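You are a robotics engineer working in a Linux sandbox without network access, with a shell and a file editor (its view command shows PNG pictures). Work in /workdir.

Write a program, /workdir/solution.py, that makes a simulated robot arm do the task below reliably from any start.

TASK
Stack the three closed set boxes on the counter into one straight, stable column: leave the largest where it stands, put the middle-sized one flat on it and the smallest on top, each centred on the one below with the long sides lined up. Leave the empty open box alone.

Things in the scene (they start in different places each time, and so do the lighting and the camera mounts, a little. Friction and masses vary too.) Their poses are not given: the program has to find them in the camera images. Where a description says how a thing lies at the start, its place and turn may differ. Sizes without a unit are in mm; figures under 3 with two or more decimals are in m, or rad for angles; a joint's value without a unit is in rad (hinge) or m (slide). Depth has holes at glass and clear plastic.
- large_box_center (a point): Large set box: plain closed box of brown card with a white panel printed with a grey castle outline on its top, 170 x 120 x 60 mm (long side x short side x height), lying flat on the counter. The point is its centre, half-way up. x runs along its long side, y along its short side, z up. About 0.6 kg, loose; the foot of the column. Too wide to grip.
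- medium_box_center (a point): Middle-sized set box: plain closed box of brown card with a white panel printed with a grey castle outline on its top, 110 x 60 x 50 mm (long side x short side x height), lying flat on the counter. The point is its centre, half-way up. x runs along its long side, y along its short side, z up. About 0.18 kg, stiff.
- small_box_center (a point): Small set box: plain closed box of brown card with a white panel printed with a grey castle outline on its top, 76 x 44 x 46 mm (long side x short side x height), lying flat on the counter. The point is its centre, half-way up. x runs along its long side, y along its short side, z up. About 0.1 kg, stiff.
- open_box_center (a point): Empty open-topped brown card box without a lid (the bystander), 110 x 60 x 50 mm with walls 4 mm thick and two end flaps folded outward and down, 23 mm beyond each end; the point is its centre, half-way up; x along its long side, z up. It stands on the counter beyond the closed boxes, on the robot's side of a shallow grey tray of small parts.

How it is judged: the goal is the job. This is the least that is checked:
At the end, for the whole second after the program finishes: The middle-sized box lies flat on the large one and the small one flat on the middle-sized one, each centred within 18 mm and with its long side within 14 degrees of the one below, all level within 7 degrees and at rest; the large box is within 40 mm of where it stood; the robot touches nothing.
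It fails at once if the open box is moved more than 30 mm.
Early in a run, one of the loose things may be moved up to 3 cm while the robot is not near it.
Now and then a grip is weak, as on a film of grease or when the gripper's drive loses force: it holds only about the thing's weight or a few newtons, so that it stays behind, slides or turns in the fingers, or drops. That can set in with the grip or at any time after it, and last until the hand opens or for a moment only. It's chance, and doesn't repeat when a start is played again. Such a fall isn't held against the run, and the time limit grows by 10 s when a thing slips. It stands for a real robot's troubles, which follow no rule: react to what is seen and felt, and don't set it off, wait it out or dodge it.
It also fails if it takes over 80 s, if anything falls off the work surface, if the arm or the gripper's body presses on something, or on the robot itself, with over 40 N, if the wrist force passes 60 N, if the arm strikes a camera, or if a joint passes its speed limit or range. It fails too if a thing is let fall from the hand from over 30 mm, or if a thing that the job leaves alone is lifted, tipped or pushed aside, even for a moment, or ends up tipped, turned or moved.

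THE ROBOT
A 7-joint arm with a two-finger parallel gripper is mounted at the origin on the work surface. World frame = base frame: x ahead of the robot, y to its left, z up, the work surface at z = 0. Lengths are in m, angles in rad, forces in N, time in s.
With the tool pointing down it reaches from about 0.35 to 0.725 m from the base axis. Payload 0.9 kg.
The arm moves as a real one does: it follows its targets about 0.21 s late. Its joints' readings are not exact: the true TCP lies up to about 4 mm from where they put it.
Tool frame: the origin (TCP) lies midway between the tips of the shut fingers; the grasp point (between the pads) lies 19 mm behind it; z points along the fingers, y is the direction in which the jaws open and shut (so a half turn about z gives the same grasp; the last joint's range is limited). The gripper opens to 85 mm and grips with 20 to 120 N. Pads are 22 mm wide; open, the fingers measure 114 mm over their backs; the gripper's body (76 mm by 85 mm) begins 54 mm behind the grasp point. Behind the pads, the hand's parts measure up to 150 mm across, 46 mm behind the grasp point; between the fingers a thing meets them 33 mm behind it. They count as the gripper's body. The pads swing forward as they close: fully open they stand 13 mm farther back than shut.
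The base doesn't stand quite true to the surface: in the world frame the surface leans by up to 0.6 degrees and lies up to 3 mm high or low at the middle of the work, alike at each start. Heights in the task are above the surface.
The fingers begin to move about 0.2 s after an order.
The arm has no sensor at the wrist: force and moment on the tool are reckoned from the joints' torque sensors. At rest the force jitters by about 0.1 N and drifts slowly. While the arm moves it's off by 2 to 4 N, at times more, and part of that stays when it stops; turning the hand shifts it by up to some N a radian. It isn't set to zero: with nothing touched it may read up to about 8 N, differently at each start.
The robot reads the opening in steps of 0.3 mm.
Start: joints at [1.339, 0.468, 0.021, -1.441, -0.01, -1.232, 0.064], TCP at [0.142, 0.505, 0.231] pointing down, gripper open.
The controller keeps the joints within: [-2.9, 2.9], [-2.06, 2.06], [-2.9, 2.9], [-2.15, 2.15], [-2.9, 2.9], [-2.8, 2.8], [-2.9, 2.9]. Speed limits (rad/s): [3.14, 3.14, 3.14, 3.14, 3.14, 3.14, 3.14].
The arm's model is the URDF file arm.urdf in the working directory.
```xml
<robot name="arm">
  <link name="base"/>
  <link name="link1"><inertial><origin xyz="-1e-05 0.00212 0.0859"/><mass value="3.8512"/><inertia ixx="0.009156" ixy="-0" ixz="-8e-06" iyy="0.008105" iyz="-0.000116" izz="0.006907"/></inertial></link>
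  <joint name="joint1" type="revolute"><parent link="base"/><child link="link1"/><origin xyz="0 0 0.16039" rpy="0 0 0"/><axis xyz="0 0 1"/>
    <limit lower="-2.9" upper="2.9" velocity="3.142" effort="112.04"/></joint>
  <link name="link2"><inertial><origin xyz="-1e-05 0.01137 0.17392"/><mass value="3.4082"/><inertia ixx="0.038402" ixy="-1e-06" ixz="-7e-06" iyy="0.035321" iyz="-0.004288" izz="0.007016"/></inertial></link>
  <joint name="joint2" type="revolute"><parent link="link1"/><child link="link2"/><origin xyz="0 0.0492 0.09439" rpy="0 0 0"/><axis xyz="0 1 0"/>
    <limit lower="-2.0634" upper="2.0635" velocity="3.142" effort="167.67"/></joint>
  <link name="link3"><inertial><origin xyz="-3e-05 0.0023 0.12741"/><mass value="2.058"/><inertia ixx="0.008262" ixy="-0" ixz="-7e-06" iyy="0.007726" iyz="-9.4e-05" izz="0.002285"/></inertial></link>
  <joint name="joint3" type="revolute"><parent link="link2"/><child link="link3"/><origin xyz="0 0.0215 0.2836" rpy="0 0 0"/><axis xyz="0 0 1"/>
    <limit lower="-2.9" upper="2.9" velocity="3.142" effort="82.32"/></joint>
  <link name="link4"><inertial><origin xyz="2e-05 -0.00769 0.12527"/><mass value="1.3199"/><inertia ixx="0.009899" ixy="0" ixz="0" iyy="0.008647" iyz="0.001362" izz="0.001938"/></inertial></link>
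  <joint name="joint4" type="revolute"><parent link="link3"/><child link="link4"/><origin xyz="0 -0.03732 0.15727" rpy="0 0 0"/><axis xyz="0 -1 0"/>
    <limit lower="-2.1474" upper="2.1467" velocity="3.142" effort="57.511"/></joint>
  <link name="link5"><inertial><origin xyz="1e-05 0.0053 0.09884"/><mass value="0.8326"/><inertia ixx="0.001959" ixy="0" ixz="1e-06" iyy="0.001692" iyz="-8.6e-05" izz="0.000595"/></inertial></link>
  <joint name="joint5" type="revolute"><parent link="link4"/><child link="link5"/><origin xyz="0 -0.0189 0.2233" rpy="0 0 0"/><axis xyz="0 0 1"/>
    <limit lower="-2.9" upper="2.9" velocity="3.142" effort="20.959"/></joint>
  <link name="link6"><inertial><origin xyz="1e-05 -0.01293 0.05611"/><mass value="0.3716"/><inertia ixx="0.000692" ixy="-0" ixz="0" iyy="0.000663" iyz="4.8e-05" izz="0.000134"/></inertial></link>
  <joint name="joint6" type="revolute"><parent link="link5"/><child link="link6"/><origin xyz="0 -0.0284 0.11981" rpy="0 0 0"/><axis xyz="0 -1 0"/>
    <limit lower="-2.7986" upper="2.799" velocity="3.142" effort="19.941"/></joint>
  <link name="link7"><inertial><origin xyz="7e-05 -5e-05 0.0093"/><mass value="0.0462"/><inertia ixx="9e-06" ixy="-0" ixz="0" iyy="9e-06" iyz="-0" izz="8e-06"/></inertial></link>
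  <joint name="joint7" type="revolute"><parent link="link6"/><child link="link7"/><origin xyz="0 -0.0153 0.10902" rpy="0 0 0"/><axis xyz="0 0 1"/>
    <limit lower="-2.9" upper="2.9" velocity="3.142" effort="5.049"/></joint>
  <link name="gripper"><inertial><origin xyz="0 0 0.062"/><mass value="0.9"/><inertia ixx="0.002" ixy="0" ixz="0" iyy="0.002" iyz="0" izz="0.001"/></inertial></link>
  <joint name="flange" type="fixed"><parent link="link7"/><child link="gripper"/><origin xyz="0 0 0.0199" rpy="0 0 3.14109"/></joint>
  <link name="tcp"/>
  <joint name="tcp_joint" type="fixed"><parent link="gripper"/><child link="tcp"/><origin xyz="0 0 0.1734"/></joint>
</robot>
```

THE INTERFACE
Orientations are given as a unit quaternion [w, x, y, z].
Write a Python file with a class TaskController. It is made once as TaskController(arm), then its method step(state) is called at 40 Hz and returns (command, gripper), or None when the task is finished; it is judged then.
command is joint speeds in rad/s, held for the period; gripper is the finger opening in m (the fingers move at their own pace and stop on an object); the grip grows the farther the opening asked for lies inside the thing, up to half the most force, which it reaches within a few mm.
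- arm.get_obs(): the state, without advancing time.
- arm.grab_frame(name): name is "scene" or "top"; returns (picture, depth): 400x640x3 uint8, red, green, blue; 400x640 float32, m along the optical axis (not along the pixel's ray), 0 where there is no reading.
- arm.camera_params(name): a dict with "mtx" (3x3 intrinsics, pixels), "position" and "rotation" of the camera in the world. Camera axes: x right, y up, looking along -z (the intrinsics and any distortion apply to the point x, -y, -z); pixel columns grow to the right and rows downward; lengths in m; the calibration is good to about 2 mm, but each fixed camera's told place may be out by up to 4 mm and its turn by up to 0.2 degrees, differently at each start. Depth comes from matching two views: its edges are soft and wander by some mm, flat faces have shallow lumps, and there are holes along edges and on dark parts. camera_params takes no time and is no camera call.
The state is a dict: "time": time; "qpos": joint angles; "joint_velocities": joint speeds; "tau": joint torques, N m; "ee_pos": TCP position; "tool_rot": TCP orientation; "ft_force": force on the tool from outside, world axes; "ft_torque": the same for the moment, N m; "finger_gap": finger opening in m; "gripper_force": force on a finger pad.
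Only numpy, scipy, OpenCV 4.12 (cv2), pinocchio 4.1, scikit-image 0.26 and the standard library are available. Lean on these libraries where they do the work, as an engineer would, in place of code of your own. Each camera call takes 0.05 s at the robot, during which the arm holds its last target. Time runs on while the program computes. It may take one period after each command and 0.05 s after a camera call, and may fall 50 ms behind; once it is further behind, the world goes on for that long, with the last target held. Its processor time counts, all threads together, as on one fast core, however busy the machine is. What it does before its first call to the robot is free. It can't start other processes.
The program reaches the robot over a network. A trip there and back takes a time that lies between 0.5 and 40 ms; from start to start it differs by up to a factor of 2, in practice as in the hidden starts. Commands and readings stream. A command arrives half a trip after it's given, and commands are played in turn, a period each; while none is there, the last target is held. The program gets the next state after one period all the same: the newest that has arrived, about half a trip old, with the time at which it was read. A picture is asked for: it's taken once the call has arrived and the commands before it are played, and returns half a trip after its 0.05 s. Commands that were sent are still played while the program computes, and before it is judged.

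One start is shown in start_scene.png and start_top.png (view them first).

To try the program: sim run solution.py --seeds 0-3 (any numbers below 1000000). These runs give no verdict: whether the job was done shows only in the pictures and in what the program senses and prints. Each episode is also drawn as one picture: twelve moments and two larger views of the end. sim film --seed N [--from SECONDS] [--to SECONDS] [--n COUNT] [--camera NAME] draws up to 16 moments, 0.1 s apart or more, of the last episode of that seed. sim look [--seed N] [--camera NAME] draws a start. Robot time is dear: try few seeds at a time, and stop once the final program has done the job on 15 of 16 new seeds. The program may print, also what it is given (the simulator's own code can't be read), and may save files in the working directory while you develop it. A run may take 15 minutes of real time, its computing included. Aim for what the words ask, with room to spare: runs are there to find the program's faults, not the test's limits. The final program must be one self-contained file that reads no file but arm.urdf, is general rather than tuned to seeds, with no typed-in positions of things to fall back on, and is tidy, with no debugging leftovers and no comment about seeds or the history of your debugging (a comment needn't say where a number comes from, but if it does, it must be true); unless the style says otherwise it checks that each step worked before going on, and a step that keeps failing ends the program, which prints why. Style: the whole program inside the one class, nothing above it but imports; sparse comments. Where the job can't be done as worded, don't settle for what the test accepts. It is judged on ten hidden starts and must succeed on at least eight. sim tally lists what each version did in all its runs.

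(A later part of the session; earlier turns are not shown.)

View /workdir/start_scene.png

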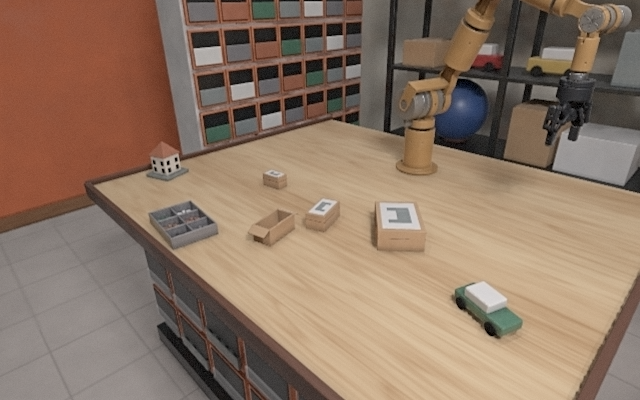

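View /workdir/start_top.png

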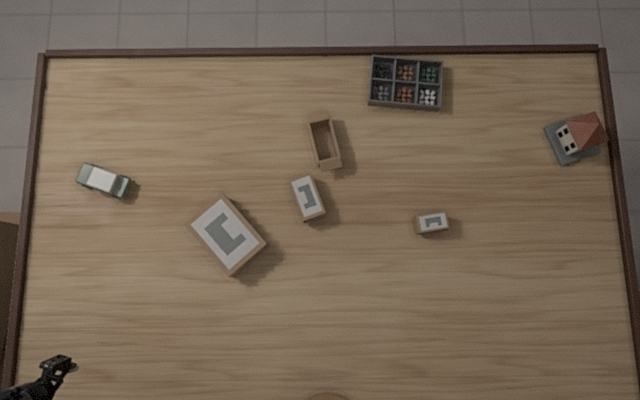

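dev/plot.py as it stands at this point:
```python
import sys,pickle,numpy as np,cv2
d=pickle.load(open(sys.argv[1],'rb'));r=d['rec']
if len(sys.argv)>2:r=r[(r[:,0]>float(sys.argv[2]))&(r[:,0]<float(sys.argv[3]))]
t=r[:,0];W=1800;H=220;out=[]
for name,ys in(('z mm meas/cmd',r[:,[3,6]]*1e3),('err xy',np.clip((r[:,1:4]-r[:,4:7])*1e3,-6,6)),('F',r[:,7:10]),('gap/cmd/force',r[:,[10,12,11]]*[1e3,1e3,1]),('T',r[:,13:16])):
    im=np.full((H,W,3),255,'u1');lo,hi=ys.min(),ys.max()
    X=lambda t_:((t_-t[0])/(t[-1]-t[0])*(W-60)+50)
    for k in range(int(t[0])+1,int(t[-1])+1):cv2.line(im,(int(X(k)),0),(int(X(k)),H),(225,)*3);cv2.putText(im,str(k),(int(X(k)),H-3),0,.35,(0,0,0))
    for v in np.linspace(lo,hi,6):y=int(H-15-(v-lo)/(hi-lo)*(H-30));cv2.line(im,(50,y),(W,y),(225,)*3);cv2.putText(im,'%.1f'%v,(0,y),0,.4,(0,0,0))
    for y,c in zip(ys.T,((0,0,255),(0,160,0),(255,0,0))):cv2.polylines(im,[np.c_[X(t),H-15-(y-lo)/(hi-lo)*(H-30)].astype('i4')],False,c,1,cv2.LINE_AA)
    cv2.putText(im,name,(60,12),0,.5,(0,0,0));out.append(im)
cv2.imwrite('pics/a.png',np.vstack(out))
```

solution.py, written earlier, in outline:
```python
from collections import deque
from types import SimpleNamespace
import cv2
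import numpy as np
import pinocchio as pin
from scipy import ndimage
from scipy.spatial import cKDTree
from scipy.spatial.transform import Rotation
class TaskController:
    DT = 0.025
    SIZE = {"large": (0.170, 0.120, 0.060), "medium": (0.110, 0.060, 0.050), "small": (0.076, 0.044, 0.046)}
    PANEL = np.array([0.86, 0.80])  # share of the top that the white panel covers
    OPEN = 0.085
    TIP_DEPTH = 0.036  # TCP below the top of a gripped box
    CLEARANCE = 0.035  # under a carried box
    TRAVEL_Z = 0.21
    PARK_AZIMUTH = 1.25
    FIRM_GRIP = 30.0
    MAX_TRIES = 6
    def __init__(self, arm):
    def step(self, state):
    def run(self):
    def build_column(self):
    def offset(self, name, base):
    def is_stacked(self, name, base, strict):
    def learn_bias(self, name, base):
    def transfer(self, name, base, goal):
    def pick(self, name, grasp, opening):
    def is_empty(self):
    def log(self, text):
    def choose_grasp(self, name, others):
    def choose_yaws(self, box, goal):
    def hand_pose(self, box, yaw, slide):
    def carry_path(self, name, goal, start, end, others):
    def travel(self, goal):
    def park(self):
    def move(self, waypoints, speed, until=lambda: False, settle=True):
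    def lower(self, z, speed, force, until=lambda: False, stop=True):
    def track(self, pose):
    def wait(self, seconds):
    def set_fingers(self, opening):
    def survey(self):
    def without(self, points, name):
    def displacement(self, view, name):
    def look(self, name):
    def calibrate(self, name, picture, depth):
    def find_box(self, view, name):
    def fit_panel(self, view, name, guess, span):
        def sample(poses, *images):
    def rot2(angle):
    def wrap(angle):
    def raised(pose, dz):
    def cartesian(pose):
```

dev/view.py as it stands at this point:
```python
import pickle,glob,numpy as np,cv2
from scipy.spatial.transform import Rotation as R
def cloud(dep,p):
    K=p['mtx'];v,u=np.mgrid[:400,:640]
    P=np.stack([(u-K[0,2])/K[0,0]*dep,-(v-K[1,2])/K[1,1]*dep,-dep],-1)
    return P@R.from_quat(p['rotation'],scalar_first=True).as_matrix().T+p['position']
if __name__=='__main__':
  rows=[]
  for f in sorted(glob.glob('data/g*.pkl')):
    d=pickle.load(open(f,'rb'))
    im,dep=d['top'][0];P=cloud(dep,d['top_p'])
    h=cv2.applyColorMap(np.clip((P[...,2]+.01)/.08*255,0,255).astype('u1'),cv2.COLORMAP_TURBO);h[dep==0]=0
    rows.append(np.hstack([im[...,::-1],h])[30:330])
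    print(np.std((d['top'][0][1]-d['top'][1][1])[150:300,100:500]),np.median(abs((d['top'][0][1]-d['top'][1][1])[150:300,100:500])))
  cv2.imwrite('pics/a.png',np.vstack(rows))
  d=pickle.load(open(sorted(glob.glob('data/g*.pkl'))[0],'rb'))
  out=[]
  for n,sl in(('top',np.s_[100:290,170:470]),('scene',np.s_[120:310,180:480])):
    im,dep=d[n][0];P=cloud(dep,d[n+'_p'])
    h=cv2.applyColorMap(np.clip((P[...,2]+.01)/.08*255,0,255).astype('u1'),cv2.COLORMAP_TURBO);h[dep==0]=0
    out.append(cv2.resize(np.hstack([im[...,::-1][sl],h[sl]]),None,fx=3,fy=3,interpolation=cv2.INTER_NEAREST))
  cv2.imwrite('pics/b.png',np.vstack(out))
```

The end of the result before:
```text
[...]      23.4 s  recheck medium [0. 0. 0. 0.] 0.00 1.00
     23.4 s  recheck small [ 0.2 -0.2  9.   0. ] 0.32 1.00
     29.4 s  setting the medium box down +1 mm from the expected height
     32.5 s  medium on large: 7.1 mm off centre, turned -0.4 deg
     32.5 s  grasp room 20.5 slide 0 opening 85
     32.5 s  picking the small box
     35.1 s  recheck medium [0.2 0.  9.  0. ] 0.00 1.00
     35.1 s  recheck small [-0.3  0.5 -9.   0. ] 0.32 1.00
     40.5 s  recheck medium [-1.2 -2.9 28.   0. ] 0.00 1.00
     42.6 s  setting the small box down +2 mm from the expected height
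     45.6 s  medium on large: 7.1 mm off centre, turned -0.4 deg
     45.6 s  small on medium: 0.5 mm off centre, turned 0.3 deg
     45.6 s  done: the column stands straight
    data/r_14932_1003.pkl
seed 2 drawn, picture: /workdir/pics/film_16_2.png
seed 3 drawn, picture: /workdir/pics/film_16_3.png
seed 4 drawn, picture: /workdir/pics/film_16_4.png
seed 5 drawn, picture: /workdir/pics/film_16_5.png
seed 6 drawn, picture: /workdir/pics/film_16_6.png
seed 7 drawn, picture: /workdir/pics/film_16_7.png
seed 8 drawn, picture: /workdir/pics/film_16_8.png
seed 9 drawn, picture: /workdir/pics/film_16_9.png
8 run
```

```bash
cd /workdir; python3 dev/plot.py data/r_14902_911.pkl; cat > dev/fr.py <<'E'
import sys,pickle,numpy as np,cv2
sys.path.insert(0,'.')
from solution import TaskController as T
d=pickle.load(open(sys.argv[1],'rb'))
class A:
    def grab_frame(s,n):return s.f
    def camera_params(s,n):return d['p'][n]
a=A();c=T(a);out=[];B=d['frames'][-1][3]
for t,n,f,b in d['frames']:
    a.f=f;v=c.look(n)
    if n!='scene':continue
    p=v.camera.to_pixel@(np.r_[B['large'][:2],.08]-v.camera.position);u,w=(p[:2]/p[2]).astype(int);sl=np.s_[w-35:w+35,u-50:u+50]
    h=cv2.applyColorMap(np.clip((v.height[sl]+.01)/.2*255,0,255).astype('u1'),cv2.COLORMAP_TURBO)
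    W=cv2.cvtColor(np.clip(v.white[sl]*2.5+80,0,255).astype('u1'),8)
    im=cv2.resize(np.vstack([f[0][sl][...,::-1],W,h]),None,fx=3,fy=3,interpolation=0);cv2.putText(im,'%.1f'%t,(5,15),0,.5,(0,0,255));out.append(im)
out+=[out[0]*0]*12
cv2.imwrite('pics/b.png',np.vstack([np.hstack(out[:6]),np.hstack(out[6:12])]))
E
python3 dev/fr.py data/r_14932_1003.pkl
```

View /workdir/pics/a.png

View /workdir/pics/b.png

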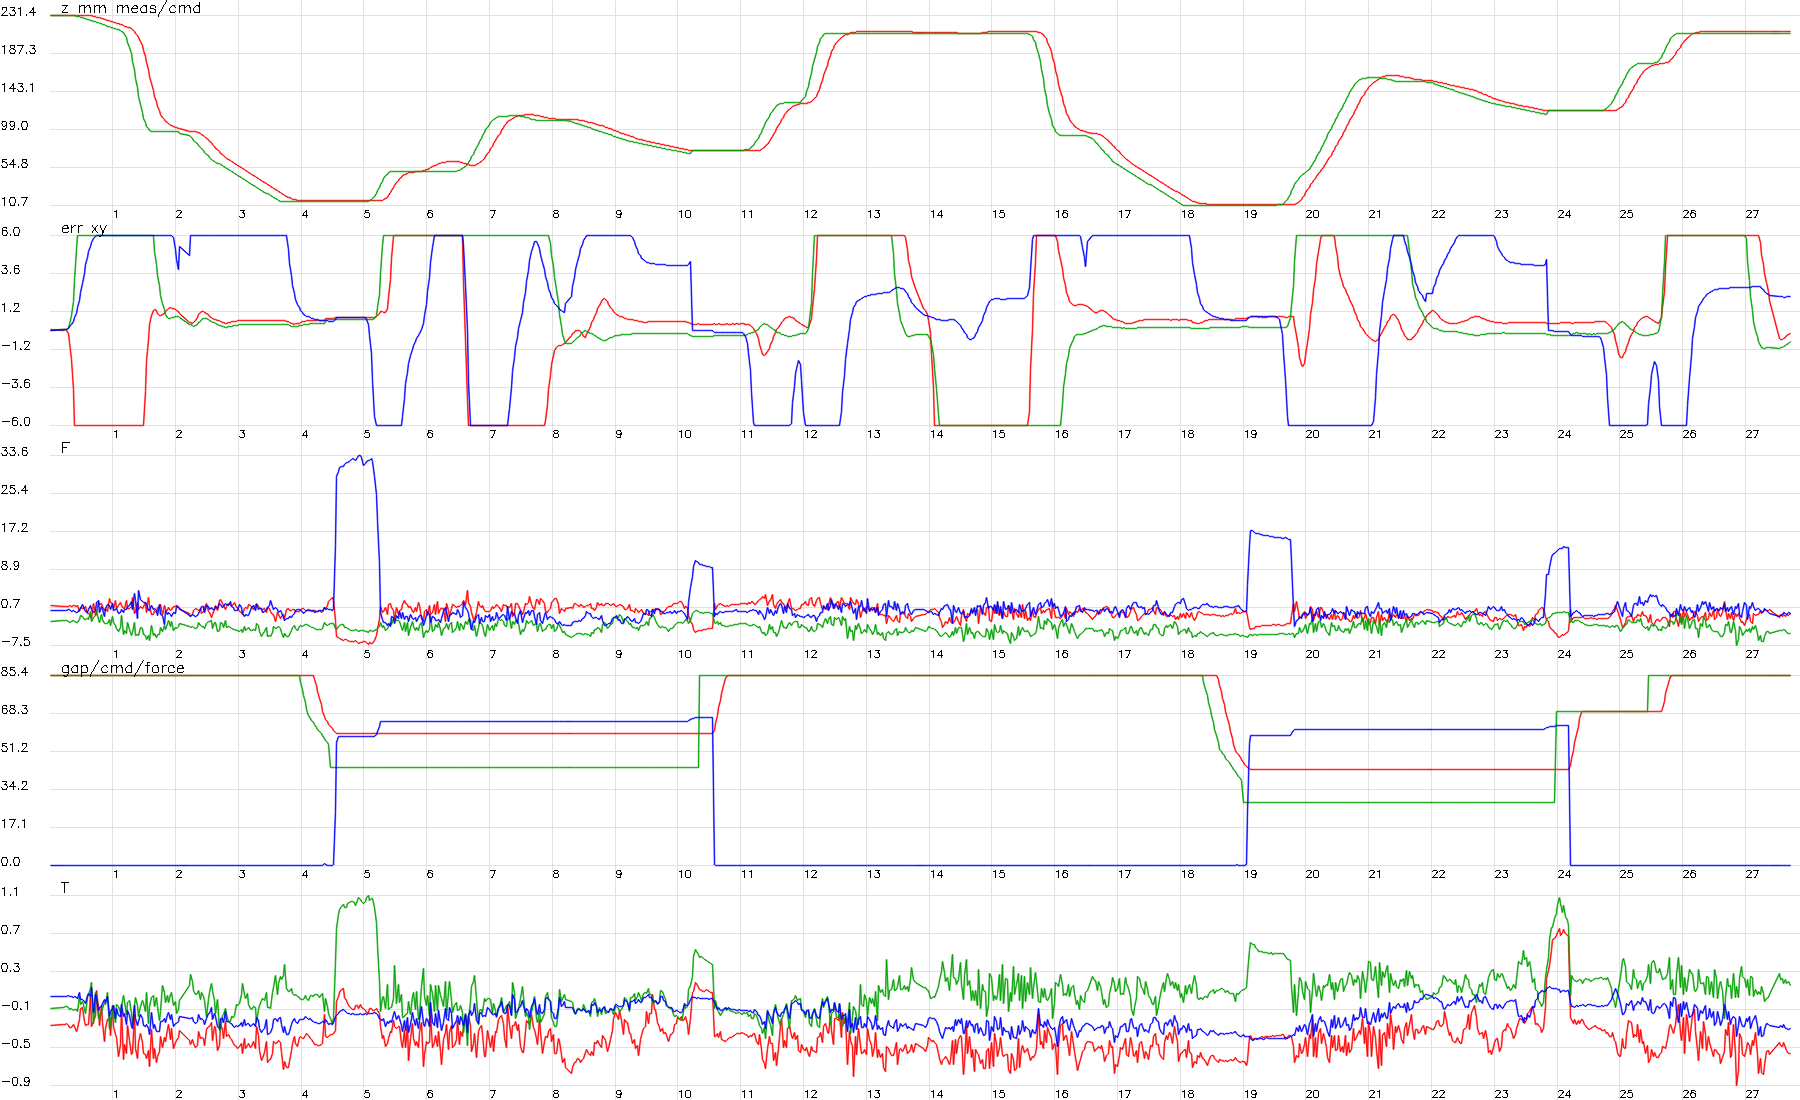

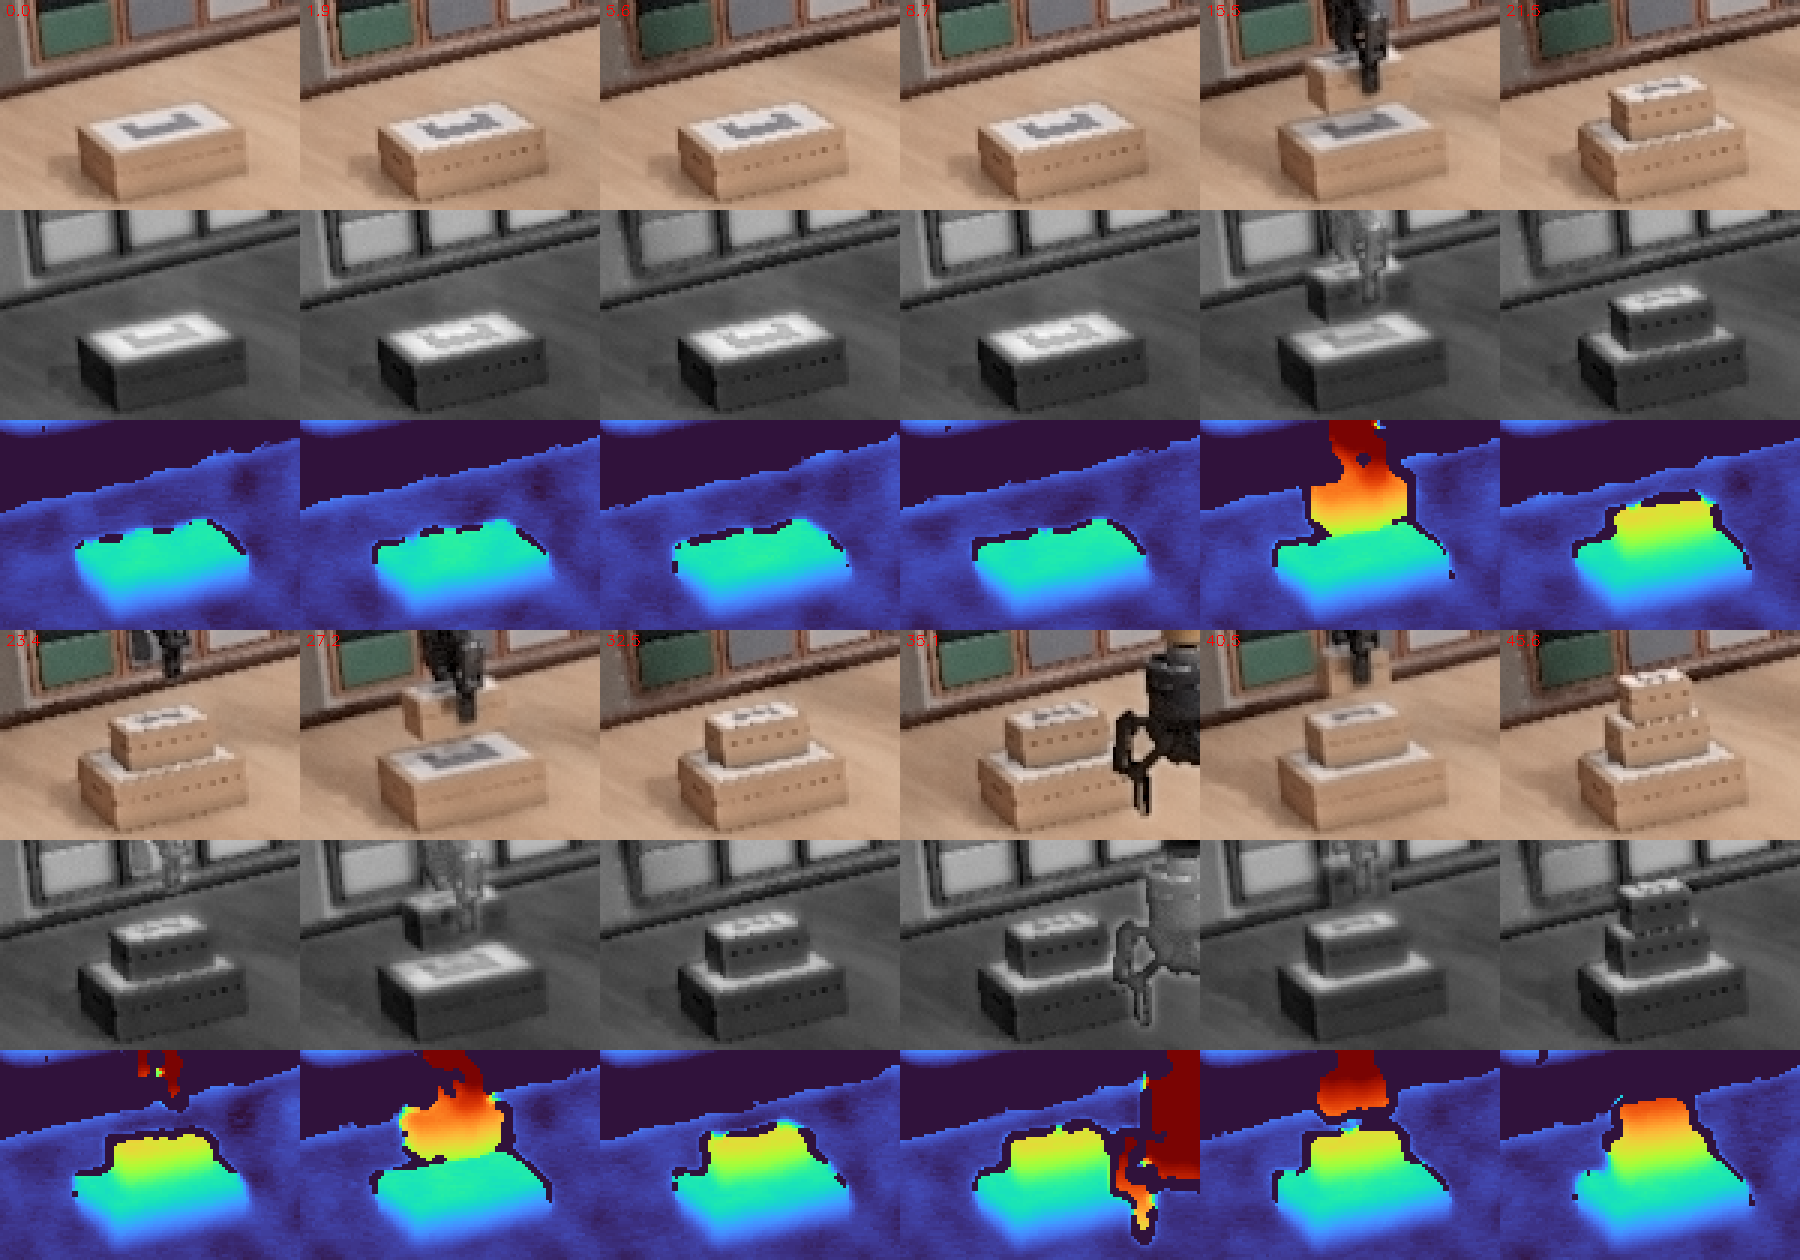

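```bash
cd /workdir; cat > dev/gr.py <<'E'
import sys,pickle,numpy as np
np.set_printoptions(precision=1,suppress=True,linewidth=200)
for f in sys.argv[1:]:
    d=pickle.load(open(f,'rb'));r=d['rec'];g=r[:,11]>25
    for i in np.flatnonzero(g[1:]&~g[:-1]):
        e=i+1+np.argmax(~g[i+1:])
        print(f[7:],'t%.1f r%.2f'%(r[i,0],np.hypot(*r[i,1:3])),'Fz',r[i-2:i+9,9]-r[i-12:i-6,9].mean(),'gap',r[i-2:i+3,10]*1e3,'minF %.0f until %.1f'%(r[i+4:e-2,11].min(initial=99),r[e,0]))
E
python3 dev/gr.py data/r_*
```

```text
14775_2328.pkl t4.4 r0.65 Fz [-0.7  0.5  8.7 26.8 14.  11.6 11.5 11.6 11.7 11.7  5.1] gap [67.2 63.6 60.  59.  59. ] minF 29 until 12.4
14775_2328.pkl t20.3 r0.46 Fz [-0.5  0.   0.3 20.4 19.  17.4 15.9 14.9 14.1 13.5 13. ] gap [52.5 48.6 44.7 43.  43. ] minF 60 until 26.5
14784_293.pkl t6.1 r0.64 Fz [ 2.3  0.7  5.9 28.2 14.9 13.3 13.1 13.3 13.3 13.3 13.3] gap [67.2 63.6 60.  59.  59. ] minF 64 until 14.3
14784_293.pkl t21.7 r0.62 Fz [ 0.2  0.2 16.5 33.2 17.2 14.7 14.3 14.3 14.5 14.7 14.7] gap [66.8 63.6 60.  59.  59. ] minF 64 until 22.6
14784_293.pkl t22.7 r0.63 Fz [ 0.2 -0.2  0.1 -1.4  0.5 -0.3  0.2 -0.3  0.5  0.4  0.4] gap [59.7 59.7 59.7 59.  59. ] minF 66 until 26.2
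14784_293.pkl t34.4 r0.57 Fz [ 0.5  0.5  0.8  8.6 14.1 15.  14.8 14.8 14.7 14.9 14.8] gap [52.5 48.6 44.7 43.4 43.4] minF 61 until 40.9
14875_1535.pkl t5.8 r0.62 Fz [ 1.9  2.3  5.8 16.  19.6 20.7 20.8 20.8 20.8 20.8 20.8] gap [61.3 60.3 59.7 59.3 59. ] minF 60 until 12.0
14875_1535.pkl t20.0 r0.53 Fz [ 0.8  1.1  4.6 13.8 17.4 18.4 18.7 18.7 18.8 18.8 18.8] gap [45.3 44.3 43.7 43.4 43.4] minF 58 until 24.9
14876_5032.pkl t4.7 r0.60 Fz [ 1.   0.9  5.4 16.5 21.  22.2 22.5 22.5 22.5 22.5 22.4] gap [61.3 60.3 59.7 59.  59. ] minF 60 until 9.6
14876_5032.pkl t18.0 r0.60 Fz [ 0.9  0.5  4.  10.7 13.5 14.  13.5 13.2 13.  12.8 12.6] gap [45.3 44.3 43.7 43.4 43.4] minF 59 until 23.0
14882_432.pkl t11.4 r0.64 Fz [-0.1 -0.6  5.3 13.4 18.1 19.3 19.4 19.4 19.5 19.4 19.4] gap [61.3 60.3 59.7 59.3 59. ] minF 60 until 16.4
14882_432.pkl t25.1 r0.44 Fz [ 0.2  0.2 13.  26.2 29.3 29.8 30.  30.  30.  30.1 30.3] gap [45.3 44.3 43.7 43.4 43.4] minF 57 until 31.0
14883_194.pkl t12.1 r0.65 Fz [ 0.2  0.5  4.9 13.6 18.  18.4 18.1 17.6 17.6 17.5 17.5] gap [61.3 60.3 59.7 59.3 59. ] minF 60 until 17.3
14883_194.pkl t25.7 r0.61 Fz [ 0.9  0.9  5.  11.6 15.3 15.9 15.6 15.4 15.3 15.3 15.2] gap [45.3 44.3 43.7 43.4 43. ] minF 58 until 30.6
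14902_911.pkl t4.5 r0.46 Fz [ 0.   0.5 14.3 29.  30.1 31.  31.2 31.2 31.7 32.  32.1] gap [61.3 60.3 59.7 59.3 59.3] minF 58 until 10.6
14902_911.pkl t19.1 r0.54 Fz [-0.9 -1.   4.8 13.4 16.5 16.7 16.2 16.  15.9 15.8 15.8] gap [45.3 44.3 43.7 43.4 43. ] minF 58 until 24.2
14903_224.pkl t5.3 r0.59 Fz [ 1.6  1.   7.6 17.3 21.7 23.1 23.2 23.3 23.3 23.3 23.3] gap [61.3 60.3 59.7 59.3 59. ] minF 59 until 10.4
14903_224.pkl t19.1 r0.59 Fz [-0.1  0.7  4.7 13.2 16.5 17.5 17.7 17.7 17.7 17.8 17.9] gap [45.3 44.3 43.7 43.4 43.4] minF 58 until 25.4
14914_585.pkl t11.8 r0.56 Fz [ 2.   0.6  5.7 17.6 22.3 23.5 23.7 23.8 23.7 23.7 23.8] gap [61.3 60.3 59.7 59.  59. ] minF 59 until 16.7
14914_585.pkl t24.5 r0.49 Fz [-0.3  0.3  9.5 20.6 24.5 25.6 25.7 25.8 25.9 25.7 25.8] gap [45.3 44.3 43.7 43.4 43. ] minF 57 until 29.3
14932_1003.pkl t11.1 r0.53 Fz [-0.2 -0.1  2.4  9.  21.7 23.5 23.4 22.8 22.3 22.  21.7] gap [62.3 61.3 60.3 59.7 59.3] minF 59 until 18.6
14932_1003.pkl t25.8 r0.64 Fz [ 2.4  2.5  2.2  4.  11.4 14.5 15.3 15.4 15.4 15.4 15.4] gap [62.3 61.3 60.3 59.7 59.3] minF 61 until 29.6
14932_1003.pkl t37.6 r0.59 Fz [-0.2  0.1  0.1  0.8  8.2 10.2 10.4 10.   9.7  9.4  9.3] gap [46.3 45.3 44.3 43.7 43.4] minF 59 until 42.8
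```

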